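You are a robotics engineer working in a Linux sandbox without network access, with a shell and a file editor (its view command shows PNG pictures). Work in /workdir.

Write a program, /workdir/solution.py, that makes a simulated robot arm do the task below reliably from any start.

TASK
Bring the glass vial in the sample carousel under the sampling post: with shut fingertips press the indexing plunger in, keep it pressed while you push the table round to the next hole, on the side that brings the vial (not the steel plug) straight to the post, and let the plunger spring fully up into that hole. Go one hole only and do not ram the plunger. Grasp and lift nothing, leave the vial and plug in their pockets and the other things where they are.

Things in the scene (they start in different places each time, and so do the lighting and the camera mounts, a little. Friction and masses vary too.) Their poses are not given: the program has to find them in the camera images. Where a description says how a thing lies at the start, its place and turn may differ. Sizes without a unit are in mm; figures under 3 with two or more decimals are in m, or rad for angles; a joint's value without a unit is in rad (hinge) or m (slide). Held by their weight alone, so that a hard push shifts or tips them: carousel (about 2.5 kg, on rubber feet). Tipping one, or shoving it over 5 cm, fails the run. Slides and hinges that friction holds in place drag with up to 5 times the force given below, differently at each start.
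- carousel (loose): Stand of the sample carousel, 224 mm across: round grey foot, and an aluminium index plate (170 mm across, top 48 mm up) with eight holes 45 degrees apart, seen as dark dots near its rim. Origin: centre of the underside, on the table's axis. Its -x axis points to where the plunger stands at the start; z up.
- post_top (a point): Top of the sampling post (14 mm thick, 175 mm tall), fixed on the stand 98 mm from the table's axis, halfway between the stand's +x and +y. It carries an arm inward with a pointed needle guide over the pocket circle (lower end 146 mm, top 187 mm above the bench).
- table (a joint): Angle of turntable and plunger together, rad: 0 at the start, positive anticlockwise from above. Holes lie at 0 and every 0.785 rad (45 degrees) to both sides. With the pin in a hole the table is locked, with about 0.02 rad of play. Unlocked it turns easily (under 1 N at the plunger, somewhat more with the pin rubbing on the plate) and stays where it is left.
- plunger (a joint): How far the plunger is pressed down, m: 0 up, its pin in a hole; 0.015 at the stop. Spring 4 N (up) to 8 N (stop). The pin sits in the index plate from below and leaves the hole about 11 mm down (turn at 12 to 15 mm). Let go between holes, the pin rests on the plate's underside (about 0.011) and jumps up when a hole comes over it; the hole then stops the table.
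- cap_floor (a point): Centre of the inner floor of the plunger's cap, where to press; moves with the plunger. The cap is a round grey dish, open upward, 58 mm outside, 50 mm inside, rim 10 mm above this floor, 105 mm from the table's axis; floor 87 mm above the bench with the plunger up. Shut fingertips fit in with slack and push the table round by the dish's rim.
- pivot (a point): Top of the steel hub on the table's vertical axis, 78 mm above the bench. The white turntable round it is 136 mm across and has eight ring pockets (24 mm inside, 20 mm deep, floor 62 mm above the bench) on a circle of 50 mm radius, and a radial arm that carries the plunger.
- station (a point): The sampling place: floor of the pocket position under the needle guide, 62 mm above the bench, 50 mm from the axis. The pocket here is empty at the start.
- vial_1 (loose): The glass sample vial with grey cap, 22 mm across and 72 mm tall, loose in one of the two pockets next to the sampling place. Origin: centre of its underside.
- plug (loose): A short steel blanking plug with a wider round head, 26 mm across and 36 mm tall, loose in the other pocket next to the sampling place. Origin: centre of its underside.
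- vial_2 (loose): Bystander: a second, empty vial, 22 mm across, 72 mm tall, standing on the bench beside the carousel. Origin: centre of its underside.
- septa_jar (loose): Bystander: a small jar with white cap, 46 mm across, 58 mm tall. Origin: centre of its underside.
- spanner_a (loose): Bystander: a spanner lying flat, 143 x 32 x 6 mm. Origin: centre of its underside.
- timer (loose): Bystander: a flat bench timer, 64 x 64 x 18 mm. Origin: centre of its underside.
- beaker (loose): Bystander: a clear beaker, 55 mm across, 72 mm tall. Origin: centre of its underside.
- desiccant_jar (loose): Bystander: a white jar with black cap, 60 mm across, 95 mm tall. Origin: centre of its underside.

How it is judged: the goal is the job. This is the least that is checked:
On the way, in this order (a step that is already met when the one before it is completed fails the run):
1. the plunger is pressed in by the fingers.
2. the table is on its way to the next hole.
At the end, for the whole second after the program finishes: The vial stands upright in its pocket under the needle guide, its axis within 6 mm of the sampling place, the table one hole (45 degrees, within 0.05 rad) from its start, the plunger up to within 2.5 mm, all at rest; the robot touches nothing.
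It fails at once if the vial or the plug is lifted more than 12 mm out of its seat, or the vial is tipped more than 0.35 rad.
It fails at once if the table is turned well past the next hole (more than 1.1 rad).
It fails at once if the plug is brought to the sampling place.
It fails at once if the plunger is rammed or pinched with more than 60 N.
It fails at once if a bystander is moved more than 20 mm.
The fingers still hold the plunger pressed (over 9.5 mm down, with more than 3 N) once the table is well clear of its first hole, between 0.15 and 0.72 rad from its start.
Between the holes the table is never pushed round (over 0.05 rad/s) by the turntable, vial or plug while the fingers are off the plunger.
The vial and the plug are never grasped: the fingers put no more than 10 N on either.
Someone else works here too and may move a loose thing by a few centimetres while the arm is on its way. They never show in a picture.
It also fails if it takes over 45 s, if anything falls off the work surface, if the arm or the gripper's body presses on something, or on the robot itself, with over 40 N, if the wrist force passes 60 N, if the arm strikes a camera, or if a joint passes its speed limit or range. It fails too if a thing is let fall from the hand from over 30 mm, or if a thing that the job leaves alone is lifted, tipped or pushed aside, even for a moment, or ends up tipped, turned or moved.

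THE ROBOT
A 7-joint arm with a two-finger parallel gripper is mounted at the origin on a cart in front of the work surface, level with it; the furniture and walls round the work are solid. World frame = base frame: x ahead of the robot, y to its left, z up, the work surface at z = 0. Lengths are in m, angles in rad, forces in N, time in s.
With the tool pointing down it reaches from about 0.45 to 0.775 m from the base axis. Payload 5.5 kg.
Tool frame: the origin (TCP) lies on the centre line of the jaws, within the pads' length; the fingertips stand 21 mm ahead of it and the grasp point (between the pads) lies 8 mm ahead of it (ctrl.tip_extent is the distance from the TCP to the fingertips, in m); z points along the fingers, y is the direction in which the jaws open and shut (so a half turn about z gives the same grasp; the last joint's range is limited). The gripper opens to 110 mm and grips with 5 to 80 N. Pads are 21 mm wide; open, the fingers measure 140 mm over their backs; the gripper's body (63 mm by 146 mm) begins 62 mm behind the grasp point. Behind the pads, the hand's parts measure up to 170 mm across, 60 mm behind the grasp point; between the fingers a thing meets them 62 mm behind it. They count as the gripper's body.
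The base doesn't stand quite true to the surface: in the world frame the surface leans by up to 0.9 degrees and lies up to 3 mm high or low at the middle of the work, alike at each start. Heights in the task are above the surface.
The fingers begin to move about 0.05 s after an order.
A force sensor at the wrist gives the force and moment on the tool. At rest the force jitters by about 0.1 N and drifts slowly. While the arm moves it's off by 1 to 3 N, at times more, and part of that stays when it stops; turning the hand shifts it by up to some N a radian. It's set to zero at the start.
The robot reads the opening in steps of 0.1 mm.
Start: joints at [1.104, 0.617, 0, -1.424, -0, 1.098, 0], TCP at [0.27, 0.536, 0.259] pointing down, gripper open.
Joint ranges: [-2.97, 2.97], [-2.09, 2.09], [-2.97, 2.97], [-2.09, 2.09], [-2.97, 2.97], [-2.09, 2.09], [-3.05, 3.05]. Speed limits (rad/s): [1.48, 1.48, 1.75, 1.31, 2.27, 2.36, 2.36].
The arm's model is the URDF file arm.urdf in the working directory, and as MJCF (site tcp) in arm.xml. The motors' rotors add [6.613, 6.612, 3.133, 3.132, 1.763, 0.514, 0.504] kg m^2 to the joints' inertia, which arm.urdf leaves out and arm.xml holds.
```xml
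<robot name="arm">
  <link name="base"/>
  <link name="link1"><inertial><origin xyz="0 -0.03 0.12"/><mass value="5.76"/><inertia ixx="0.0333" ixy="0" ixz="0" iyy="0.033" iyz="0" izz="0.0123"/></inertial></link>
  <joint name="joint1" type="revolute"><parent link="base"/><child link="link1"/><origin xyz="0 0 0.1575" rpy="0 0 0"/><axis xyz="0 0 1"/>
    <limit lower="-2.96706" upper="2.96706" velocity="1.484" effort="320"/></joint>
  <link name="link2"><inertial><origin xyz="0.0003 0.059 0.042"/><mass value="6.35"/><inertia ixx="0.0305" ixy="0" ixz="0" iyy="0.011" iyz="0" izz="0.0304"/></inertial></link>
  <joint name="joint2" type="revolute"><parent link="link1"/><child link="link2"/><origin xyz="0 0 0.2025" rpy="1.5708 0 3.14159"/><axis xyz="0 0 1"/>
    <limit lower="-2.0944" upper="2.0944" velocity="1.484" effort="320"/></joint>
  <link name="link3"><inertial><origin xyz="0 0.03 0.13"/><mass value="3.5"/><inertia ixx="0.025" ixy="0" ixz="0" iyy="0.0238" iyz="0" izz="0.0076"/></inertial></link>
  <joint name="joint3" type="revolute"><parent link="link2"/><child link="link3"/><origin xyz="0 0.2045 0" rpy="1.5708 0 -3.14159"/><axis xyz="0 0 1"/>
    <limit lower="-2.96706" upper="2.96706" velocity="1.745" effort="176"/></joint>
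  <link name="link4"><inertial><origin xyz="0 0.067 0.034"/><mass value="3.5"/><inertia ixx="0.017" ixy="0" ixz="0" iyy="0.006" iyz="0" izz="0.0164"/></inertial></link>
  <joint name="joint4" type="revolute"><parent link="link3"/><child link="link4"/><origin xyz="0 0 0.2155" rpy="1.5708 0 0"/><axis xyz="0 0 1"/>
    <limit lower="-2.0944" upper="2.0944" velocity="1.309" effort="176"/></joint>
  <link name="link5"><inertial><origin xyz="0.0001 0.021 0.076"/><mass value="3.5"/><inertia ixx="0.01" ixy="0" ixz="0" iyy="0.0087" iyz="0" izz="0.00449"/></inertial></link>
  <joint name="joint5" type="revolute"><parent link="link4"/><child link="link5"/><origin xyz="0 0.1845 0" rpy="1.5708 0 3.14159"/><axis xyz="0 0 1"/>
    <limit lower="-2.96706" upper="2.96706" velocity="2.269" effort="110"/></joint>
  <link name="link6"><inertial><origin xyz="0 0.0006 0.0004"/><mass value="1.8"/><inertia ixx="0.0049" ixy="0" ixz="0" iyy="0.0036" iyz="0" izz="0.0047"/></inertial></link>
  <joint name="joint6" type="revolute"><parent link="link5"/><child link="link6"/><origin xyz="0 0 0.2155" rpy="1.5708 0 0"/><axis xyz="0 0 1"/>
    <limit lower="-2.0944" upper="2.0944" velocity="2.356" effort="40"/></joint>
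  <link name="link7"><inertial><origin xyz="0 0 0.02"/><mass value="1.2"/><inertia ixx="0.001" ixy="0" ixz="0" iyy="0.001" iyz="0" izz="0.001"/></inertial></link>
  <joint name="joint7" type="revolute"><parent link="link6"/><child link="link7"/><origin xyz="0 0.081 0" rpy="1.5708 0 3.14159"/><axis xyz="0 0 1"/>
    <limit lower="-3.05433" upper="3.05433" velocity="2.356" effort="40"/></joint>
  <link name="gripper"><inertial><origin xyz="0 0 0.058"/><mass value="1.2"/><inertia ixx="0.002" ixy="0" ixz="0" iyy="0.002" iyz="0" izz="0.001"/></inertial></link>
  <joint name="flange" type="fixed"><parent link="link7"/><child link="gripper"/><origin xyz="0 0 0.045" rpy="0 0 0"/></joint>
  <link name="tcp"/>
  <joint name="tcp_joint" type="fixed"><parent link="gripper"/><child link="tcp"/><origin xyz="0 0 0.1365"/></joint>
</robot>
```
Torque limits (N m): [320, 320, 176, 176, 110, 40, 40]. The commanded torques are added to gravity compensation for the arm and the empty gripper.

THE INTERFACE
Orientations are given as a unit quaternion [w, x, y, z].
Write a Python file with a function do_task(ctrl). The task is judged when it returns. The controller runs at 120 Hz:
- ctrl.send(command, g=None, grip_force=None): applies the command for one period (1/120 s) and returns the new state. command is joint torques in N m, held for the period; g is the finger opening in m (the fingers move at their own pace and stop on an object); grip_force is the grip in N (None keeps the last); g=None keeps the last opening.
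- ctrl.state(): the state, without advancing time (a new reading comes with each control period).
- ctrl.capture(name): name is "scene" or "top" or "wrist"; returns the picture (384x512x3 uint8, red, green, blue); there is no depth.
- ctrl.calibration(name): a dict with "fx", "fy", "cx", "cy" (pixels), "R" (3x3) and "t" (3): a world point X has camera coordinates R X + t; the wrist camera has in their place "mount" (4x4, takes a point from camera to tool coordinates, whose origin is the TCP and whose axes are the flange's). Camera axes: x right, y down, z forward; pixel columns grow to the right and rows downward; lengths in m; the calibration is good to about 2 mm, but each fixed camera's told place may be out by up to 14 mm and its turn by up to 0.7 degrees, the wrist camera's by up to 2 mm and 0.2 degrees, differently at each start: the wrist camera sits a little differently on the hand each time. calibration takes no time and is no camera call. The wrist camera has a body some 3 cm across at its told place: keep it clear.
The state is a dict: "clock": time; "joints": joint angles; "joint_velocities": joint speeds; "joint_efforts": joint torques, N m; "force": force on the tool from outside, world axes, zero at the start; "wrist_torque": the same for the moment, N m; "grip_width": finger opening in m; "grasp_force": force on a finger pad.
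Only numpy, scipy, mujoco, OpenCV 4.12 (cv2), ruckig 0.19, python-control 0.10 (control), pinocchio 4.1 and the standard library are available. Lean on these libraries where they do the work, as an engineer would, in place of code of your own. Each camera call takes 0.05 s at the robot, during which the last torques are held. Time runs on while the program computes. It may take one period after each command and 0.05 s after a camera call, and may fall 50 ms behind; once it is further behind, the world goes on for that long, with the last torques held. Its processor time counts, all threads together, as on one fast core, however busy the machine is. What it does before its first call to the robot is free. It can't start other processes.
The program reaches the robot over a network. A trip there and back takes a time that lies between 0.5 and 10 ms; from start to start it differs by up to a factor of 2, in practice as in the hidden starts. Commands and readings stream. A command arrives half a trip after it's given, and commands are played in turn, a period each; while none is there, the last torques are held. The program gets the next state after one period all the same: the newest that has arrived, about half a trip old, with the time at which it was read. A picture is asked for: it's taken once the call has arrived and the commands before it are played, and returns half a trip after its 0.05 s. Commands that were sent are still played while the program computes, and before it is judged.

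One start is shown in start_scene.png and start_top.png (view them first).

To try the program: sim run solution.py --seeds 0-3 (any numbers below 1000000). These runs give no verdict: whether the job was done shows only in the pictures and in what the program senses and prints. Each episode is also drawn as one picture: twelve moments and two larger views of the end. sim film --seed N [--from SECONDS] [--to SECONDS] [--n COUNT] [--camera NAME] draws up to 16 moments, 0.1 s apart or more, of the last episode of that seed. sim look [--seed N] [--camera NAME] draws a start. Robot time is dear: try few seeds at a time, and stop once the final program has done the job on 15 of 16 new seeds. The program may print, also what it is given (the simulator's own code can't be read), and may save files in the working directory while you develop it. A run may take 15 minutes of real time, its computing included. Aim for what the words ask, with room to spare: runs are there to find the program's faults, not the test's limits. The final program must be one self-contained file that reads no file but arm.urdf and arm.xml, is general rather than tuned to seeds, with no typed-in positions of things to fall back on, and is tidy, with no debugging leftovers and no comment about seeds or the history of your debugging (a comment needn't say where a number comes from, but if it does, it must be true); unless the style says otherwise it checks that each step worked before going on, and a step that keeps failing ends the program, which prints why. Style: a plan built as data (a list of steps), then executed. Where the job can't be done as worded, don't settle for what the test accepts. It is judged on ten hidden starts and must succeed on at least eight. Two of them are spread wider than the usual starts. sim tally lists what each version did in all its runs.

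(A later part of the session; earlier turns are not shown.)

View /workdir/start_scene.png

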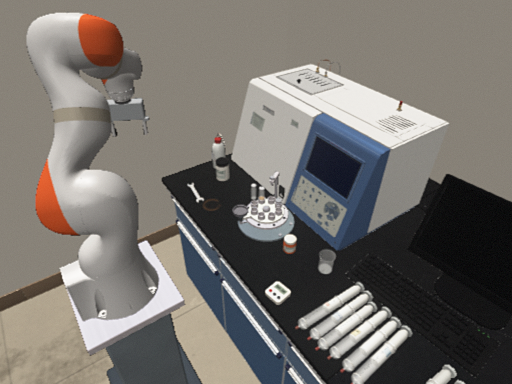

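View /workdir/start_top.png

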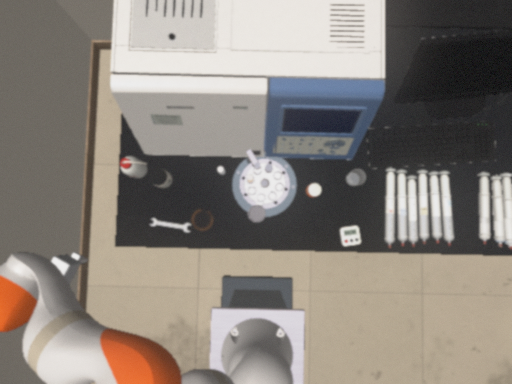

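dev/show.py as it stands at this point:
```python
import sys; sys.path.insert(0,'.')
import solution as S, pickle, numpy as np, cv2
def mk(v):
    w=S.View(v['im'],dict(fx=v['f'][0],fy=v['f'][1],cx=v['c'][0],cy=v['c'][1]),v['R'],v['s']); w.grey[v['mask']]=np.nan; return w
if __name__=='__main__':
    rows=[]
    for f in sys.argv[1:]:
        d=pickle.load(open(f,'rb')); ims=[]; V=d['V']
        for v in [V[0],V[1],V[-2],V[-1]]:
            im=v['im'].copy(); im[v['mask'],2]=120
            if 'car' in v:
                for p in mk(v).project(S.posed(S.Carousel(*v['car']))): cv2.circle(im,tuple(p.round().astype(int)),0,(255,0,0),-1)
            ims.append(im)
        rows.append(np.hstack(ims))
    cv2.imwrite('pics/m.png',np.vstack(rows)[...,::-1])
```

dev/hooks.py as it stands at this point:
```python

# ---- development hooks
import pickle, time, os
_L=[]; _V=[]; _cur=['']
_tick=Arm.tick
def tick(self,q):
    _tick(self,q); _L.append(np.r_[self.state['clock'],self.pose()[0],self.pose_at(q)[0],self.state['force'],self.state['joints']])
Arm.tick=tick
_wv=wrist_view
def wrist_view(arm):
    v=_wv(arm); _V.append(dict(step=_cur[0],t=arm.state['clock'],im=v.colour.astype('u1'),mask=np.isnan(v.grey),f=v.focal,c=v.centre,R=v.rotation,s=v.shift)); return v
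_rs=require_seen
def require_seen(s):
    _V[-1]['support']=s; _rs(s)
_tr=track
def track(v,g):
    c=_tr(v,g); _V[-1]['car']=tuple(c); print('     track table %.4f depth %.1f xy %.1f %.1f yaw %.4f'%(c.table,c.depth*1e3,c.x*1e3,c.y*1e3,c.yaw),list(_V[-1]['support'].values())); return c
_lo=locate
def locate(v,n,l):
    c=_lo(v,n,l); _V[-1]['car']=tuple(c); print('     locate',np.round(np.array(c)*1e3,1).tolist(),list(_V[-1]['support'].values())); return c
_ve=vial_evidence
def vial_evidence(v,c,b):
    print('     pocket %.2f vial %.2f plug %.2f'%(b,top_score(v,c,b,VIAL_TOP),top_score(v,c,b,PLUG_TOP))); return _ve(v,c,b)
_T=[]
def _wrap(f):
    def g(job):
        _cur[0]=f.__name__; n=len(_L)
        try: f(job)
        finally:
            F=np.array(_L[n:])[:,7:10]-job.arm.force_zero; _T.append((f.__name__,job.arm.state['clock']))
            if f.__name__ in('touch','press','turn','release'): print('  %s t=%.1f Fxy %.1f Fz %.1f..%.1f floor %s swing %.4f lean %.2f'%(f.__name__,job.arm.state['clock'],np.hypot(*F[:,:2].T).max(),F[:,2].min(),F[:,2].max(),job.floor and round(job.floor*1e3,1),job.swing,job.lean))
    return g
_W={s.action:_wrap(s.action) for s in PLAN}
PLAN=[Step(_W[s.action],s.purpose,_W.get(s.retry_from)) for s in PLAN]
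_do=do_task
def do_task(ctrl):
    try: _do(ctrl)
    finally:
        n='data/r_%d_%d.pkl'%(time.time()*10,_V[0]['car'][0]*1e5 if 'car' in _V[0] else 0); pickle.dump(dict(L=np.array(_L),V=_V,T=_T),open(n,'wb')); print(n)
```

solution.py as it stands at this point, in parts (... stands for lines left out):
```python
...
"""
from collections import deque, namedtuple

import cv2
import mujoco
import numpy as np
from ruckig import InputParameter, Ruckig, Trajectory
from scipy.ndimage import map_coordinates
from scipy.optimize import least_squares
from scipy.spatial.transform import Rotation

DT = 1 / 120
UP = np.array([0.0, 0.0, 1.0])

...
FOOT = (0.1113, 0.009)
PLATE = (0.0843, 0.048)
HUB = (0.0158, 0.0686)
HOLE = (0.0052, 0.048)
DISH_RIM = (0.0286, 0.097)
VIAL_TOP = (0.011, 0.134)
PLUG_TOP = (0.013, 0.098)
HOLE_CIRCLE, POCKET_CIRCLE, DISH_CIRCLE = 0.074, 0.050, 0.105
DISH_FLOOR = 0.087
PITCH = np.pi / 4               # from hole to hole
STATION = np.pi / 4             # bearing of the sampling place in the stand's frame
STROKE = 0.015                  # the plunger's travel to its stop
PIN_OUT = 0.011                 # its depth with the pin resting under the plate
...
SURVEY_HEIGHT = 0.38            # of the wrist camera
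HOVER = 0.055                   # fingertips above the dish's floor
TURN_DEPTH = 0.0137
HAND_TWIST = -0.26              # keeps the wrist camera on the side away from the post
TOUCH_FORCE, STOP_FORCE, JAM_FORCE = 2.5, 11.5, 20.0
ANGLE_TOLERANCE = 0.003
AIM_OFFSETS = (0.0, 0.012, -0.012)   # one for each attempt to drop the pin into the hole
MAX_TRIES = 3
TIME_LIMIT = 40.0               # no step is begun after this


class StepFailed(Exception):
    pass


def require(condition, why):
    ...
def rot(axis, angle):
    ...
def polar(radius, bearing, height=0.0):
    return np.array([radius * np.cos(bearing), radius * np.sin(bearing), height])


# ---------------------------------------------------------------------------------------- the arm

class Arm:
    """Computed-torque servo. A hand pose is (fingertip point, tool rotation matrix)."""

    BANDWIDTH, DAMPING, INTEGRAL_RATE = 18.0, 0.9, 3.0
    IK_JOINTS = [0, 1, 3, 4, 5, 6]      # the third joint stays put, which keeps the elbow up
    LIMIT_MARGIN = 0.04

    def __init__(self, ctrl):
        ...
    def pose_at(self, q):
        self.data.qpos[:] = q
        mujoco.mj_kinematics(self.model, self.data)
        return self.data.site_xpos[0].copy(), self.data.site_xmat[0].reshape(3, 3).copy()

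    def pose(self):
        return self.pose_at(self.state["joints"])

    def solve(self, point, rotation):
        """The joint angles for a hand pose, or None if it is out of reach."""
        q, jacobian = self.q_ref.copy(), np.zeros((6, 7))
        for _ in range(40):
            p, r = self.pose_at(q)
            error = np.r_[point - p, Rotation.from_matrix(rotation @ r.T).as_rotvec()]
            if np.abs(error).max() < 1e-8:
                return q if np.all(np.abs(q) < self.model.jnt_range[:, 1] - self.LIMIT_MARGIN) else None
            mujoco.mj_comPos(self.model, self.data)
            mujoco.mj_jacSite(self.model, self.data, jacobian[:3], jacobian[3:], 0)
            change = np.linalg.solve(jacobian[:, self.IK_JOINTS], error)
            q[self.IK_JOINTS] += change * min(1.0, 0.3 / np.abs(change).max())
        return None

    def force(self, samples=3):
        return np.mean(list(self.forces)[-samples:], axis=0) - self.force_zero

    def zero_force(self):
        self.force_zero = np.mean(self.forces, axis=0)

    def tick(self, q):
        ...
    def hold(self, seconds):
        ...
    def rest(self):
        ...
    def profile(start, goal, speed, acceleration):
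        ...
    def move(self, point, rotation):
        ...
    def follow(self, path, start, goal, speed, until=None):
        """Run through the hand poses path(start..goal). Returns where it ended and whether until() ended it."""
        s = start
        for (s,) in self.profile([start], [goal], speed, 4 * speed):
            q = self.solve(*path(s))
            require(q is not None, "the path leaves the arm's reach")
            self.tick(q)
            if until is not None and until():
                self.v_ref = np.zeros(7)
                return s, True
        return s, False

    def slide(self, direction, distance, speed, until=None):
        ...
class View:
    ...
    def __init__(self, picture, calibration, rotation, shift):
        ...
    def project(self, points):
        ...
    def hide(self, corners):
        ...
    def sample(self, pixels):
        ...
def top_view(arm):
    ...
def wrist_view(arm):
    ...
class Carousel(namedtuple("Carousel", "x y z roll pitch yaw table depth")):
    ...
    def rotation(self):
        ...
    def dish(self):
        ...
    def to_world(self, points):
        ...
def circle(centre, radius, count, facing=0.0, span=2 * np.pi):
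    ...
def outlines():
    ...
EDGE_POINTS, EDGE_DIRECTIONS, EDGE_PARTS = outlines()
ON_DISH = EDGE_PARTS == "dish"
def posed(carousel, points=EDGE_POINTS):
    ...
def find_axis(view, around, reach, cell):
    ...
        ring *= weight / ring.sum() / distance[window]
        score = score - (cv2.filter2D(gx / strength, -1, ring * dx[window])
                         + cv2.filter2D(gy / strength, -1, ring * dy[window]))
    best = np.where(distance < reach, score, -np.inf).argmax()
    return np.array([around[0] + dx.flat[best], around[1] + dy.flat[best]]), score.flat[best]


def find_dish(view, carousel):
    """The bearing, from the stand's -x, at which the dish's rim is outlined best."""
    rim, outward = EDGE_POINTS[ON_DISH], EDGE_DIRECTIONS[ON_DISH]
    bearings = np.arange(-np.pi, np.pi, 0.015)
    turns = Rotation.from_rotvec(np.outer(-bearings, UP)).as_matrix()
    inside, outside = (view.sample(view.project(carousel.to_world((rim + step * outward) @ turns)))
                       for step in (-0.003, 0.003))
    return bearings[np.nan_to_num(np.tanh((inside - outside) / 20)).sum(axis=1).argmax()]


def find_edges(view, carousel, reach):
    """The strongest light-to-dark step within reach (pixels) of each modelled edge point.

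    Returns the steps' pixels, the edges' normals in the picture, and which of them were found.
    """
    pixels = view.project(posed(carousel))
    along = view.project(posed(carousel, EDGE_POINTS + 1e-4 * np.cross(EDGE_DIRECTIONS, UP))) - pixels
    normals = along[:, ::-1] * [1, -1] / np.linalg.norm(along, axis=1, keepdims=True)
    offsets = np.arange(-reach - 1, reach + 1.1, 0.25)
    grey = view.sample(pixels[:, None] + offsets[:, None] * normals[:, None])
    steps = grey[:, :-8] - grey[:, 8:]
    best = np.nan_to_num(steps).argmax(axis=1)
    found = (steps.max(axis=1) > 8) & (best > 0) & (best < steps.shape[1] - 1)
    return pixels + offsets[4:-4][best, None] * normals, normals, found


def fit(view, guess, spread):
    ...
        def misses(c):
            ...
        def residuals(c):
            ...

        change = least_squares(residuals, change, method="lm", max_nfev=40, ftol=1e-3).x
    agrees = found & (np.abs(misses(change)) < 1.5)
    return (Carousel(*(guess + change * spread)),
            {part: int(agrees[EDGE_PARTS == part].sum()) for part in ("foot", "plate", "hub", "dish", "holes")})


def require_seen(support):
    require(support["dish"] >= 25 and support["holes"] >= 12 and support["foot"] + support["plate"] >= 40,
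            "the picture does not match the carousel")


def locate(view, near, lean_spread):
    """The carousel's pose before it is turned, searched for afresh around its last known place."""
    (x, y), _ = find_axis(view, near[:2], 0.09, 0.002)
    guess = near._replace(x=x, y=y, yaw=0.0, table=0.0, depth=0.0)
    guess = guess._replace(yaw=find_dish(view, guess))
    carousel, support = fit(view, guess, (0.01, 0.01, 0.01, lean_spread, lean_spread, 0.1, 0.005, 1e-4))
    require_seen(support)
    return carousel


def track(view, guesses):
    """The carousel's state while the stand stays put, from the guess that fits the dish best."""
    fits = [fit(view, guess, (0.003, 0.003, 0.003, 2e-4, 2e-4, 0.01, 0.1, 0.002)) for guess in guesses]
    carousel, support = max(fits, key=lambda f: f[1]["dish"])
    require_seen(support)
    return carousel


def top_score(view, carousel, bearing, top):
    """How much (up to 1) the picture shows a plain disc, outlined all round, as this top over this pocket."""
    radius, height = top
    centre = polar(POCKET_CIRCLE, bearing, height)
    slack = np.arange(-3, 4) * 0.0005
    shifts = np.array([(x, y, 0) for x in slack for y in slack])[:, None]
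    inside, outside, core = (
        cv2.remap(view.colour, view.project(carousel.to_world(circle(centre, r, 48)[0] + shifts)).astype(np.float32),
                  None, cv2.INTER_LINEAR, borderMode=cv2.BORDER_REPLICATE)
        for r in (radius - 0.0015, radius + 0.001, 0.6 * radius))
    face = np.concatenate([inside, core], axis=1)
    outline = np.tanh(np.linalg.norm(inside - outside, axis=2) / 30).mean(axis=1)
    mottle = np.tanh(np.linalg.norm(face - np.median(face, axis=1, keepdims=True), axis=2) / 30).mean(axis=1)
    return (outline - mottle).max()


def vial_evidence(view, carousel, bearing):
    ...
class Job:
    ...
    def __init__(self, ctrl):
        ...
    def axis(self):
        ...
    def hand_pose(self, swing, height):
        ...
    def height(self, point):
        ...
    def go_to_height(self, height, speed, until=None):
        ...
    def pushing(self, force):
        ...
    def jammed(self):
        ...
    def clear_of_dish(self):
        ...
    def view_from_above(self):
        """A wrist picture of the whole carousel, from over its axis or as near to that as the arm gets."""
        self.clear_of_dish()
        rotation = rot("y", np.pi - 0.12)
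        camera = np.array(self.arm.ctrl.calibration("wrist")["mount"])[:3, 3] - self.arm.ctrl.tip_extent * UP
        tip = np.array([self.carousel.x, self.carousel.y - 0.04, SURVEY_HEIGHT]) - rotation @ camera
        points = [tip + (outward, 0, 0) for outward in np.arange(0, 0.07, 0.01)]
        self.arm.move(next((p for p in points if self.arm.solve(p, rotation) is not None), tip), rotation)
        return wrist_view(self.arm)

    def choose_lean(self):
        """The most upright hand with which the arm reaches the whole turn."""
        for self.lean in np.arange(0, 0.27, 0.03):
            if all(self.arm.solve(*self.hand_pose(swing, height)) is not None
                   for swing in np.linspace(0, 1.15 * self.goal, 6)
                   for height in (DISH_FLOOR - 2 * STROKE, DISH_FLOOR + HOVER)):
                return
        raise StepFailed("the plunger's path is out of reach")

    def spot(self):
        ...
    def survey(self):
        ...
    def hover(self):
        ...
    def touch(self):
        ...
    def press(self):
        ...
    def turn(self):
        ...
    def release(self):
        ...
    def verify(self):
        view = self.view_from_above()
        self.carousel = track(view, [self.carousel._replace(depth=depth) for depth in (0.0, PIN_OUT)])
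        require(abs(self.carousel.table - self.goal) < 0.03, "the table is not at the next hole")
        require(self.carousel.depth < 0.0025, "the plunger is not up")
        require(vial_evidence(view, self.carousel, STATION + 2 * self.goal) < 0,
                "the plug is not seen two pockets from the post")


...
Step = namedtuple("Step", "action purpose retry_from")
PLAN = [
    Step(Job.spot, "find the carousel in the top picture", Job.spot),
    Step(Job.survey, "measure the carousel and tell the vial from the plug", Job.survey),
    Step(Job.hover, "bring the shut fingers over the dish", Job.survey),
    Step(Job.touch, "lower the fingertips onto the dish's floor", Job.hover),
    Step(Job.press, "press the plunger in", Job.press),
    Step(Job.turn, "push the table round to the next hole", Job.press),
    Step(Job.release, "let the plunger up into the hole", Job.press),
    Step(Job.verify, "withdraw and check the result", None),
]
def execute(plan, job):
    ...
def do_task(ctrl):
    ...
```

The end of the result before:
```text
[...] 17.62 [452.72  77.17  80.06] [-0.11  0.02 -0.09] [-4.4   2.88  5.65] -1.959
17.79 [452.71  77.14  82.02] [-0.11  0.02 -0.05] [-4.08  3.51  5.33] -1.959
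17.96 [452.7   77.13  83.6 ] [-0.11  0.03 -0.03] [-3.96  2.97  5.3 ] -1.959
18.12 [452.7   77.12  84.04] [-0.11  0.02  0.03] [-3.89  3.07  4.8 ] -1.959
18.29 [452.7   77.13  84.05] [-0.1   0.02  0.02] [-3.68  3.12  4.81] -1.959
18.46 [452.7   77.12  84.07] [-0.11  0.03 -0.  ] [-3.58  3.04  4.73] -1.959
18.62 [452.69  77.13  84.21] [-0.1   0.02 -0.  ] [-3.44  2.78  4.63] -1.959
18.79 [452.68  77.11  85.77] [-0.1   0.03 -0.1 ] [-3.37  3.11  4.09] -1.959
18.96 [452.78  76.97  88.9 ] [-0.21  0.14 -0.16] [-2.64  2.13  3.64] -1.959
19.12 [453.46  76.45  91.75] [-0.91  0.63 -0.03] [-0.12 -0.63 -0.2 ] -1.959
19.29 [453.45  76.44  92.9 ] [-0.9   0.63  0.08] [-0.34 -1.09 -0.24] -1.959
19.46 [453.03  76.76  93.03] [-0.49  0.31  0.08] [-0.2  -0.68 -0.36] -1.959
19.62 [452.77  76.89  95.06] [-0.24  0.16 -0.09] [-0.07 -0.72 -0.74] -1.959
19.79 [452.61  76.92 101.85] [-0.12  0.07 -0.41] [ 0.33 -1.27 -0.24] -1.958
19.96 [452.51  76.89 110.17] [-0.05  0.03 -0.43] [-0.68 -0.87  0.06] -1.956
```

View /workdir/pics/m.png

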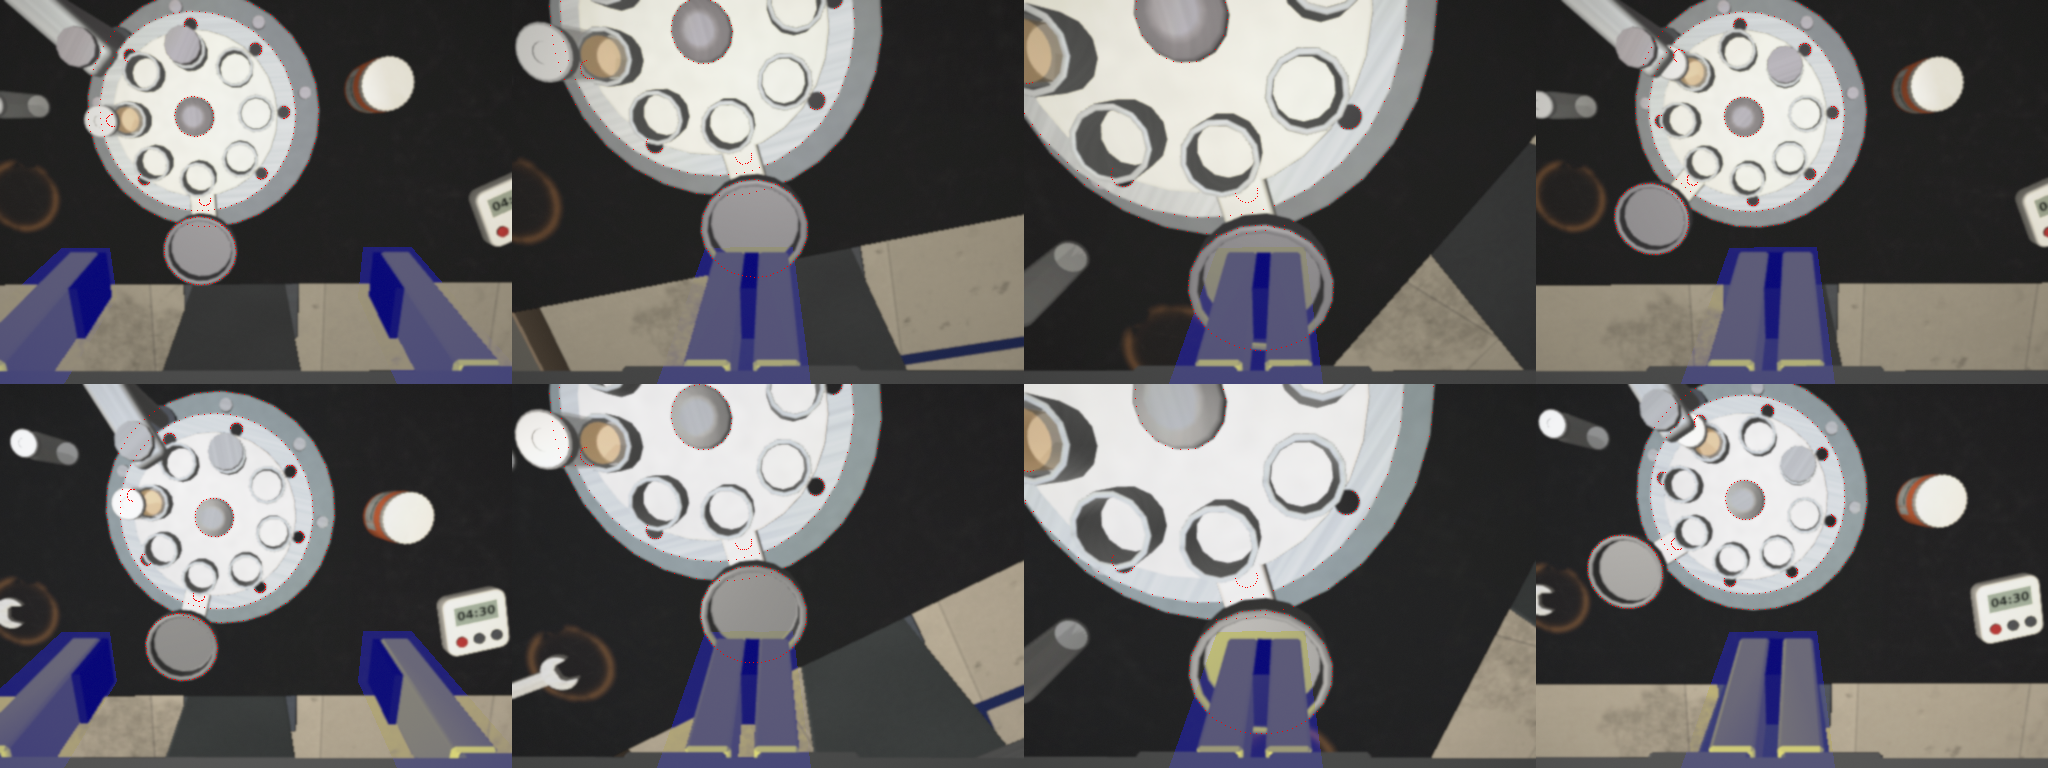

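```bash
cd /workdir; python - <<'E'
s=open('solution.py').read()
def rep(a,b):
    global s
    assert s.count(a)==1,a
    s=s.replace(a,b)
rep("    LIMIT_MARGIN = 0.04\n","")
rep('''    def solve(self, point, rotation):
        """The joint angles for a hand pose, or None if it is out of reach."""''','''    def solve(self, point, rotation, margin=0.025):
        """The joint angles for a hand pose, or None if it takes a joint within margin of its range's end."""''')
rep("self.LIMIT_MARGIN) else None","margin) else None")
rep('''    def force(self, samples=3):''','''    def reaches(self, point, rotation):
        """Whether a pose can be planned on, with room left for small corrections."""
        return self.solve(point, rotation, margin=0.06) is not None

    def force(self, samples=3):''')
rep("if self.arm.solve(p, rotation) is not None), tip)","if self.arm.reaches(p, rotation)), tip)")
rep("self.arm.solve(*self.hand_pose(swing, height)) is not None","self.arm.reaches(*self.hand_pose(swing, height))")
rep("np.arange(0, 0.27, 0.03)","np.arange(0, 0.31, 0.03)")
rep('''"""A wrist picture of the whole carousel, from over its axis or as near to that as the arm gets."""''','''"""A wrist picture of the whole carousel, taken a little from the side so that heights show."""''')
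rep('''rotation = rot("y", np.pi - 0.12)''','''rotation = rot("x", 0.22) @ rot("y", np.pi - 0.12)''')
rep("self.carousel.y - 0.04","self.carousel.y - 0.09")
rep("2e-4, 2e-4, 0.01, 0.1, 0.002","2e-4, 2e-4, 0.002, 0.1, 0.002")
rep('''support["dish"] >= 25 and support["holes"] >= 12 and support["foot"] + support["plate"] >= 40''','''support["dish"] >= 25 and support["foot"] + support["plate"] >= 40''')
rep('''    require_seen(support)
    return carousel


def track''','''    require_seen(support)
    require(support["holes"] >= 15, "the index holes are not seen")
    return carousel


def track''')
rep("speed, 4 * speed)","speed, 6 * speed)")
rep("TIME_LIMIT = 40.0","TIME_LIMIT = 39.0")
rep('''        require(vial_evidence(view, self.carousel, STATION + 2 * self.goal) < 0,
                "the plug is not seen two pockets from the post")''','''        require(vial_evidence(view, self.carousel, STATION) > 0, "the vial is not seen under the needle guide")''')
open('solution.py','w').write(s)
E
cat solution.py dev/hooks.py > dev/dbg.py; sim run dev/dbg.py --seeds 4-7
```

```text
seed 4: ran (24.29 s)
  peaks (forces smoothed over 0.04 s; joint_speed as a share of its limit): {'wrist_N': 12.38, 'joint_speed': 0.61}
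  printed:
         locate [530.8, 85.2, 3.1, 9.3, -5.5, -23.7, 1.8, 0.0] [83, 91, 36, 79, 79]
         pocket 1.57 vial 0.69 plug -0.19
         pocket 0.00 vial -0.28 plug 0.79
         locate [530.3, 84.9, 3.0, 9.4, -5.6, -24.2, 1.1, 0.0] [54, 48, 31, 52, 34]
         track table -0.0008 depth 0.2 xy 530.2 84.9 yaw -0.0232 [59, 49, 22, 51, 31]
      touch t=8.8 Fxy 1.3 Fz -0.9..3.4 floor 87.7 swing 0.0000 lean 0.00
      press t=11.7 Fxy 3.5 Fz 2.0..13.9 floor 87.6 swing 0.0000 lean 0.00
         track table -0.7659 depth 13.9 xy 529.0 85.0 yaw -0.0223 [48, 37, 17, 51, 21]
         track table -0.7824 depth 13.8 xy 529.1 85.0 yaw -0.0227 [48, 39, 17, 51, 23]
      turn t=15.8 Fxy 7.5 Fz 6.4..7.9 floor 87.6 swing -0.7760 lean 0.00
      release t=18.2 Fxy 5.4 Fz -0.3..7.3 floor 87.6 swing -0.7760 lean 0.00
         track table -0.7817 depth 0.5 xy 530.8 85.2 yaw -0.0234 [93, 91, 36, 78, 91]
         pocket 0.79 vial 0.46 plug -0.11
    Done: table at -0.782 rad, plunger 0.5 mm down
    data/r_17992139816_53079.pkl
seed 5: ran (23.31 s)
  peaks (forces smoothed over 0.04 s; joint_speed as a share of its limit): {'wrist_N': 11.95, 'joint_speed': 0.61}
  printed:
         locate [531.5, 35.9, 3.2, 8.7, -3.5, -129.5, -0.5, 0.1] [96, 92, 36, 74, 75]
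         pocket 1.57 vial -0.02 plug 0.73
         pocket 0.00 vial 0.61 plug -0.09
         locate [530.4, 35.2, 3.0, 8.7, -3.6, -132.0, 0.5, -0.0] [60, 48, 27, 52, 27]
         track table -0.0011 depth -0.1 xy 530.3 35.2 yaw -0.1311 [52, 42, 18, 52, 24]
      touch t=9.1 Fxy 1.0 Fz -0.7..3.6 floor 87.4 swing 0.0000 lean 0.03
      press t=12.0 Fxy 2.7 Fz 2.3..13.4 floor 87.2 swing 0.0000 lean 0.03
         track table 0.7521 depth 13.6 xy 531.9 36.7 yaw -0.1327 [47, 37, 14, 52, 22]
         track table 0.7844 depth 13.5 xy 532.0 36.8 yaw -0.1313 [49, 37, 15, 52, 22]
      turn t=16.3 Fxy 8.1 Fz 6.1..8.0 floor 87.2 swing 0.7882 lean 0.03
      release t=18.7 Fxy 7.8 Fz -0.5..7.3 floor 87.2 swing 0.7882 lean 0.03
         track table 0.7859 depth 0.7 xy 531.5 35.8 yaw -0.1307 [86, 92, 36, 75, 82]
         pocket 0.79 vial 0.43 plug -0.10
    Done: table at +0.786 rad, plunger 0.7 mm down
    data/r_17992139843_53151.pkl
seed 6: ran (23.67 s, 0.05 s of it while the program computed)
  peaks (forces smoothed over 0.04 s; joint_speed as a share of its limit): {'wrist_N': 11.97, 'joint_speed': 0.61}
  printed:
         locate [552.6, -53.3, 4.9, 8.8, -3.0, -74.6, 1.8, 0.1] [96, 89, 36, 80, 76]
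         pocket 1.57 vial 0.16 plug 0.68
         pocket 0.00 vial 0.59 plug -0.09
         locate [552.2, -52.9, 4.8, 8.8, -3.1, -75.9, 1.4, -0.0] [60, 50, 31, 51, 32]
         track table 0.0009 depth -0.1 xy 552.1 -52.9 yaw -0.0754 [54, 43, 22, 51, 25]
      touch t=9.5 Fxy 1.2 Fz -0.8..3.3 floor 84.5 swing 0.0000 lean 0.00
      press t=12.4 Fxy 2.9 Fz 2.3..13.4 floor 84.4 swing 0.0000 lean 0.00
         track table 0.7475 depth 13.7 xy 553.5 -52.5 yaw -0.0762 [46, 37, 15, 52, 24]
         track table 0.7854 depth 13.6 xy 553.5 -52.5 yaw -0.0761 [44, 38, 15, 52, 23]
      turn t=16.7 Fxy 8.8 Fz 6.2..7.6 floor 84.4 swing 0.7918 lean 0.00
      release t=19.0 Fxy 9.0 Fz -0.4..7.4 floor 84.4 swing 0.7918 lean 0.00
         track table 0.7855 depth 0.1 xy 552.5 -53.3 yaw -0.0747 [85, 89, 36, 76, 83]
         pocket 0.79 vial 0.43 plug -0.13
    Done: table at +0.785 rad, plunger 0.1 mm down
    data/r_17992139842_55258.pkl
seed 7: ran (5.76 s)
  peaks (forces smoothed over 0.04 s; joint_speed as a share of its limit): {'wrist_N': 3.07, 'joint_speed': 0.61}
  printed:
    Trying again to measure the carousel and tell the vial from the plug: the picture does not match the carousel
    Trying again to measure the carousel and tell the vial from the plug: the picture does not match the carousel
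    Gave up: could not measure the carousel and tell the vial from the plug: the picture does not match the carousel
    data/r_17992139640_0.pkl
seed 4 drawn, picture: /workdir/pics/film_9_4.png
seed 5 drawn, picture: /workdir/pics/film_9_5.png
seed 6 drawn, picture: /workdir/pics/film_9_6.png
seed 7 drawn, picture: /workdir/pics/film_9_7.png
4 run
```

```bash
cd /workdir; python dev/show.py data/r_17992139640_0.pkl data/r_17992139843_53151.pkl data/r_17992139842_55258.pkl
```

View /workdir/pics/m.png

View /workdir/pics/film_9_7.png

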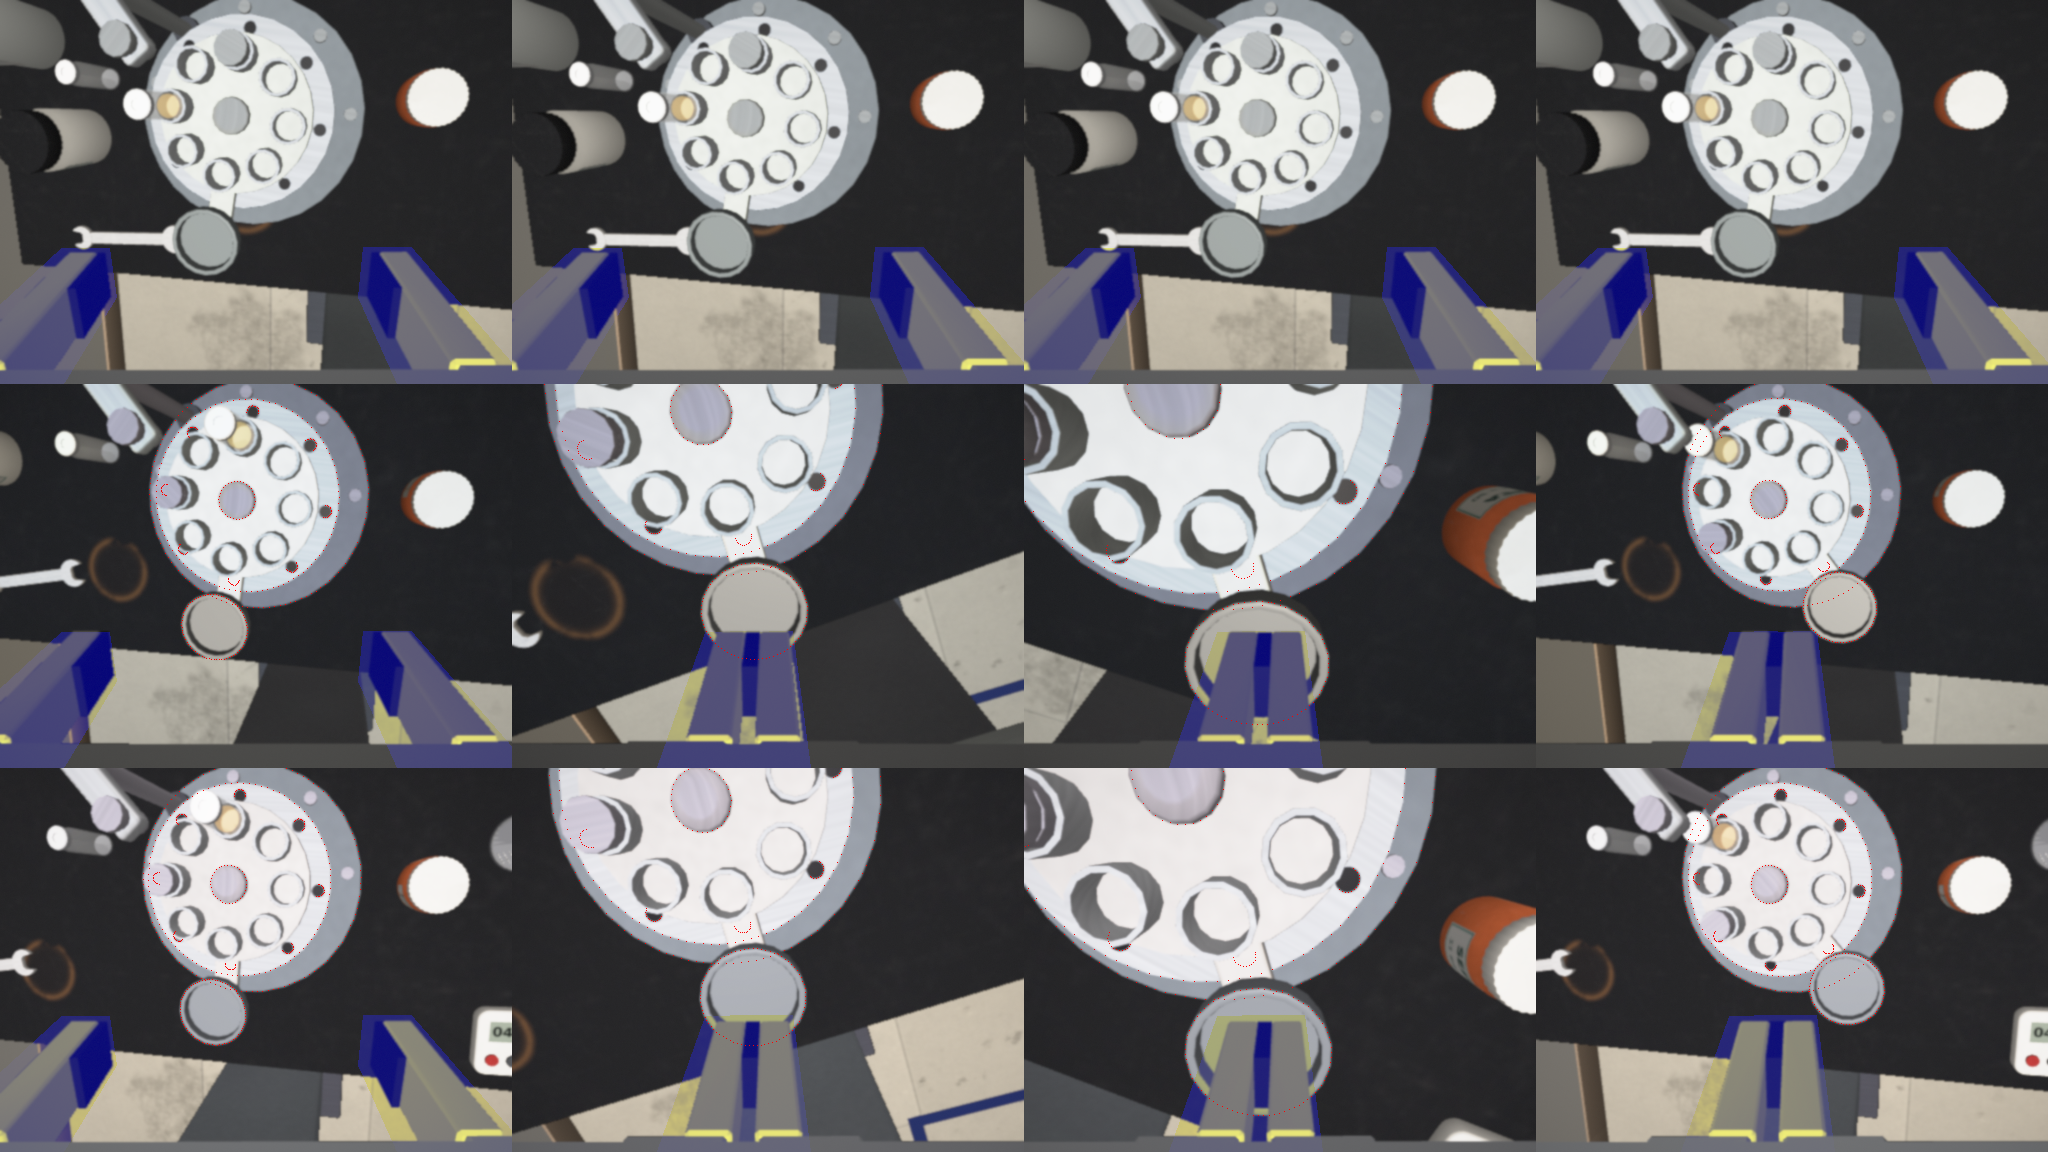

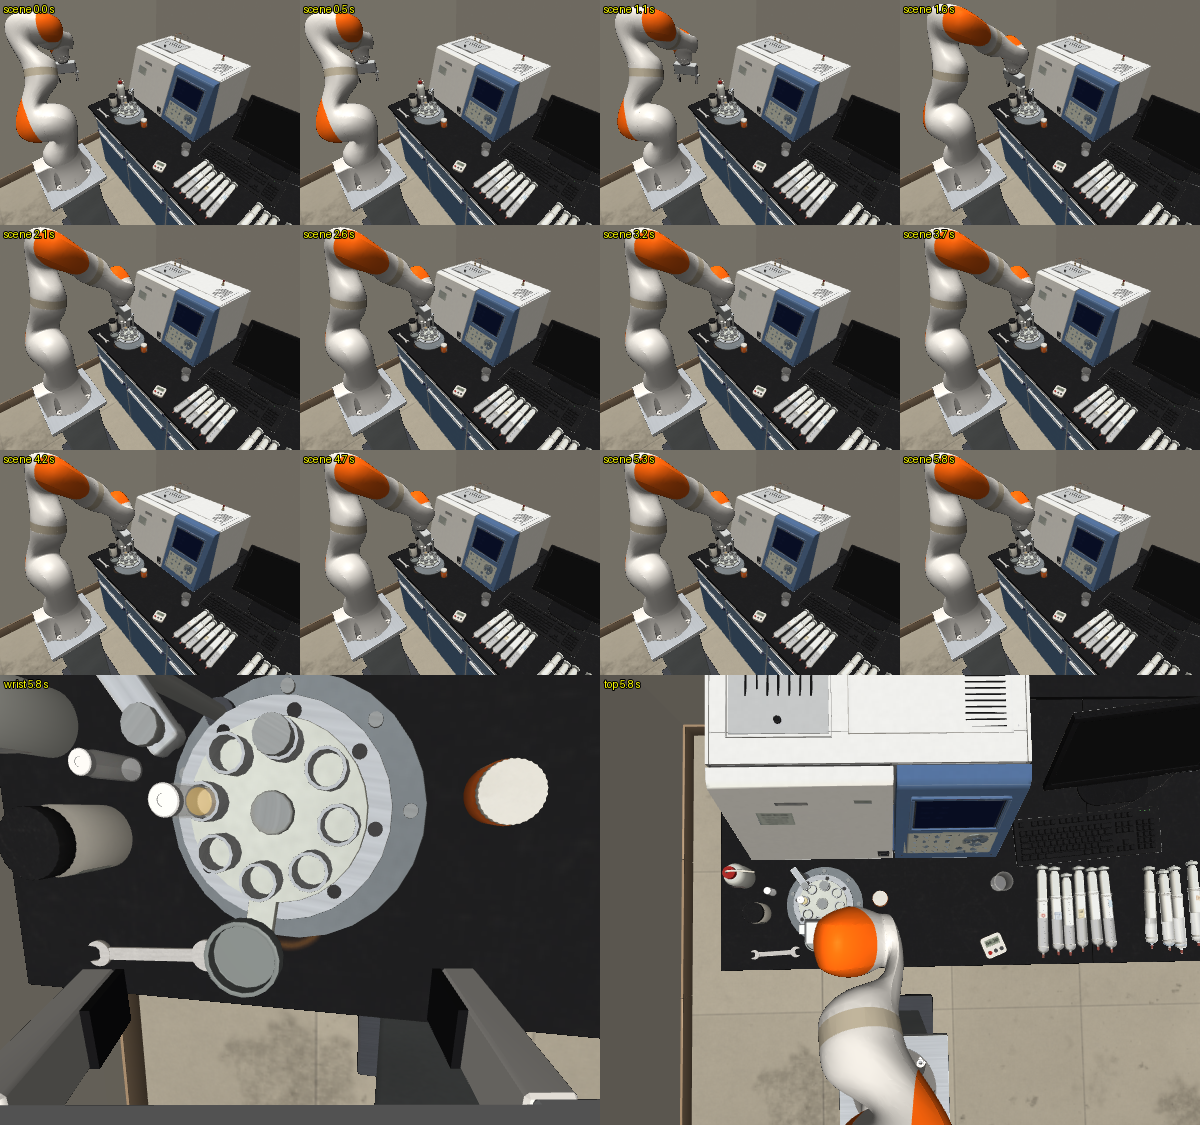

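```bash
cd /workdir; python - <<'E'
import sys; sys.path[:0]=['.','dev']
import solution as S, pickle, numpy as np
from show import mk
np.set_printoptions(precision=4,suppress=True,linewidth=150)
d=pickle.load(open('data/r_17992139640_0.pkl','rb'))
for v in d['V']:
    w=mk(v); o=-v['R'].T@v['s']; xy,sc=S.find_axis(w,o[:2]+[0,.09],.09,.002)
    g=S.Carousel(*xy,0,0,0,0,0,0); y=S.find_dish(w,g); print(xy,sc,y,v.get('support'))
    for yy in (y,-0.1):
        c,s=S.fit(w,g._replace(yaw=yy),(0.01, 0.01, 0.01, .01,.01, 0.1, 0.005, 1e-4)); print(np.array(c),s)
E
```

```text
[0.539 0.194] 1.3975699 -2.301592653589786 {'foot': 89, 'plate': 93, 'hub': 36, 'dish': 18, 'holes': 4}
[ 0.5381  0.193   0.006   0.0088 -0.0041 -2.3324  0.0029 -0.    ] {'foot': 89, 'plate': 93, 'hub': 36, 'dish': 17, 'holes': 4}
[ 0.5381  0.193   0.0059  0.008  -0.0026 -0.1632  0.0018  0.    ] {'foot': 89, 'plate': 92, 'hub': 36, 'dish': 69, 'holes': 77}
[0.539 0.194] 1.4031296 -2.301592653589786 {'foot': 91, 'plate': 93, 'hub': 36, 'dish': 15, 'holes': 6}
[ 0.5381  0.193   0.006   0.0089 -0.0059 -2.3201 -0.0025  0.    ] {'foot': 91, 'plate': 93, 'hub': 36, 'dish': 15, 'holes': 5}
[ 0.5381  0.193   0.0059  0.0076 -0.0031 -0.1636  0.0013  0.    ] {'foot': 92, 'plate': 91, 'hub': 36, 'dish': 69, 'holes': 75}
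[0.539 0.194] 1.4027494 -2.301592653589786 {'foot': 91, 'plate': 93, 'hub': 36, 'dish': 16, 'holes': 4}
[ 0.5381  0.193   0.0061  0.0076 -0.0054 -2.3293  0.0004  0.    ] {'foot': 91, 'plate': 93, 'hub': 36, 'dish': 16, 'holes': 4}
[ 0.5381  0.193   0.0059  0.0078 -0.003  -0.1633  0.001   0.    ] {'foot': 92, 'plate': 91, 'hub': 36, 'dish': 69, 'holes': 75}
```

```bash
cd /workdir; python - <<'E'
s=open('solution.py').read()
def rep(a,b):
    global s
    assert s.count(a)==1,a
    s=s.replace(a,b)
a=s.index('def find_dish'); b=s.index('def find_edges')
s=s[:a]+'''def likely_yaws(view, carousel):
    """The three turns of the stand at which the dish and the holes are outlined best."""
    chosen = ON_DISH | (EDGE_PARTS == "holes")
    steps = np.arange(-3, 4)[:, None, None] * 0.0012
    probes = EDGE_POINTS[chosen][::2] + steps * EDGE_DIRECTIONS[chosen][::2]
    yaws = np.arange(-np.pi, np.pi, 0.02)
    turns = Rotation.from_rotvec(np.outer(-yaws, UP)).as_matrix()[:, None]
    grey = view.sample(view.project(carousel._replace(yaw=0.0).to_world(probes @ turns)))
    score = np.tanh(np.nan_to_num(grey[:, :-2] - grey[:, 2:]).max(axis=1) / 30).sum(axis=1)
    peaks = np.flatnonzero(score == maximum_filter1d(score, 15, mode="wrap"))
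    return yaws[peaks[np.argsort(-score[peaks])[:3]]]


'''+s[b:]
rep("import map_coordinates","import map_coordinates, maximum_filter1d")
a=s.index('def require_seen'); b=s.index('def top_score')
s=s[:a]+'''def best_fit(view, guesses, spread):
    """The fit that the picture bears out best, if it does so well enough."""
    carousel, support = max((fit(view, guess, spread) for guess in guesses),
                            key=lambda result: result[1]["dish"] + result[1]["holes"])
    require(support["dish"] >= 30 and support["dish"] + support["holes"] >= 50
            and support["foot"] + support["plate"] >= 50, "the picture does not match the carousel")
    return carousel


def locate(view, near, lean_spread):
    """The carousel's pose before it is turned, searched for afresh around its last known place."""
    (x, y), _ = find_axis(view, near[:2], 0.09, 0.002)
    guess = near._replace(x=x, y=y, table=0.0, depth=0.0)
    return best_fit(view, [guess._replace(yaw=yaw) for yaw in likely_yaws(view, guess)],
                    Carousel(0.01, 0.01, 0.01, lean_spread, lean_spread, yaw=0.1, table=0.005, depth=1e-4))


def track(view, guesses):
    """The carousel's state while its stand stays put."""
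    return best_fit(view, guesses, Carousel(0.003, 0.003, 0.003, 2e-4, 2e-4, yaw=0.002, table=0.1, depth=0.002))


'''+s[b:]
open('solution.py','w').write(s)
h=open('dev/hooks.py').read()
h=h.replace('''_rs=require_seen
def require_seen(s):
    _V[-1]['support']=s; _rs(s)''','''_fit=fit
def fit(v,g,s):
    r=_fit(v,g,s); o=_V[-1].get('support')
    if o is None or r[1]['dish']+r[1]['holes']>o['dish']+o['holes']: _V[-1]['support']=r[1]
    return r''')
open('dev/hooks.py','w').write(h)
E
cat > dev/stress.py <<'E'
import sys; sys.path[:0]=['.','dev']
import solution as S, pickle, numpy as np, glob, time
from show import mk
np.set_printoptions(precision=1,suppress=True,linewidth=150)
rng=np.random.default_rng(0)
for f in sorted(glob.glob('data/r_*')):
    d=pickle.load(open(f,'rb')); out=[]
    for v in d['V'][:2]:
        w=mk(v); o=-v['R'].T@v['s']
        ref=S.Carousel(*v['car']) if 'car' in v else S.locate(w,S.Carousel(o[0],o[1]+.09,0,0,0,0,0,0),.01)
        sv=v['step']=='survey'; errs=[]; ranks=[]; ev=[]
        for k in range(8):
            v2=dict(v); v2['im']=np.clip(v['im']*rng.uniform(.55,1.25)+rng.normal(0,3,v['im'].shape),0,255); w=mk(v2)
            g=ref._replace(x=ref.x+rng.uniform(-.04,.04),y=ref.y+rng.uniform(-.04,.04))
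            if sv: g=g._replace(z=rng.uniform(-.002,.004),roll=0,pitch=0)
            t=time.time()
            try:
                c=S.locate(w,g,.01 if sv else 2e-4); errs.append(np.linalg.norm(c.dish-ref.dish)*1e3)
                if sv: ev.append([S.vial_evidence(w,c,b) for b in (np.pi/2,0)])
            except S.StepFailed: errs.append(np.nan)
            t=time.time()-t
        out.append('%s max %.1f t %.2f %s'%(v['step'],np.max(errs),t,np.round(np.array([np.min(ev,0),np.max(ev,0)]).T,2).tolist() if ev else ''))
    print(f[-12:],out)
E
python dev/stress.py
```

```text
75_53150.pkl ['survey max 0.1 t 0.17 [[0.5099999904632568, 0.6399999856948853], [-0.8299999833106995, -0.6600000262260437]]', 'hover max 0.1 t 0.17 ']
82_55088.pkl ['survey max 0.1 t 0.11 [[0.5600000023841858, 0.8600000143051147], [-0.4699999988079071, -0.3700000047683716]]', 'hover max 0.1 t 0.11 ']
139640_0.pkl ['survey max 0.1 t 0.14 [[0.75, 1.149999976158142], [-0.6399999856948853, -0.5699999928474426]]', 'survey max 0.1 t 0.11 [[0.7400000095367432, 1.1100000143051147], [-0.7099999785423279, -0.6200000047683716]]']
16_53079.pkl ['survey max 0.2 t 0.12 [[0.7900000214576721, 1.25], [-0.9900000095367432, -0.6899999976158142]]', 'hover max 0.1 t 0.10 ']
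42_55258.pkl ['survey max 0.2 t 0.11 [[-0.46000000834465027, -0.38999998569488525], [0.6200000047683716, 0.8199999928474426]]', 'hover max 0.1 t 0.10 ']
43_53151.pkl ['survey max 0.2 t 0.19 [[-0.7099999785423279, -0.6600000262260437], [0.6200000047683716, 0.9200000166893005]]', 'hover max 0.1 t 0.11 ']
```

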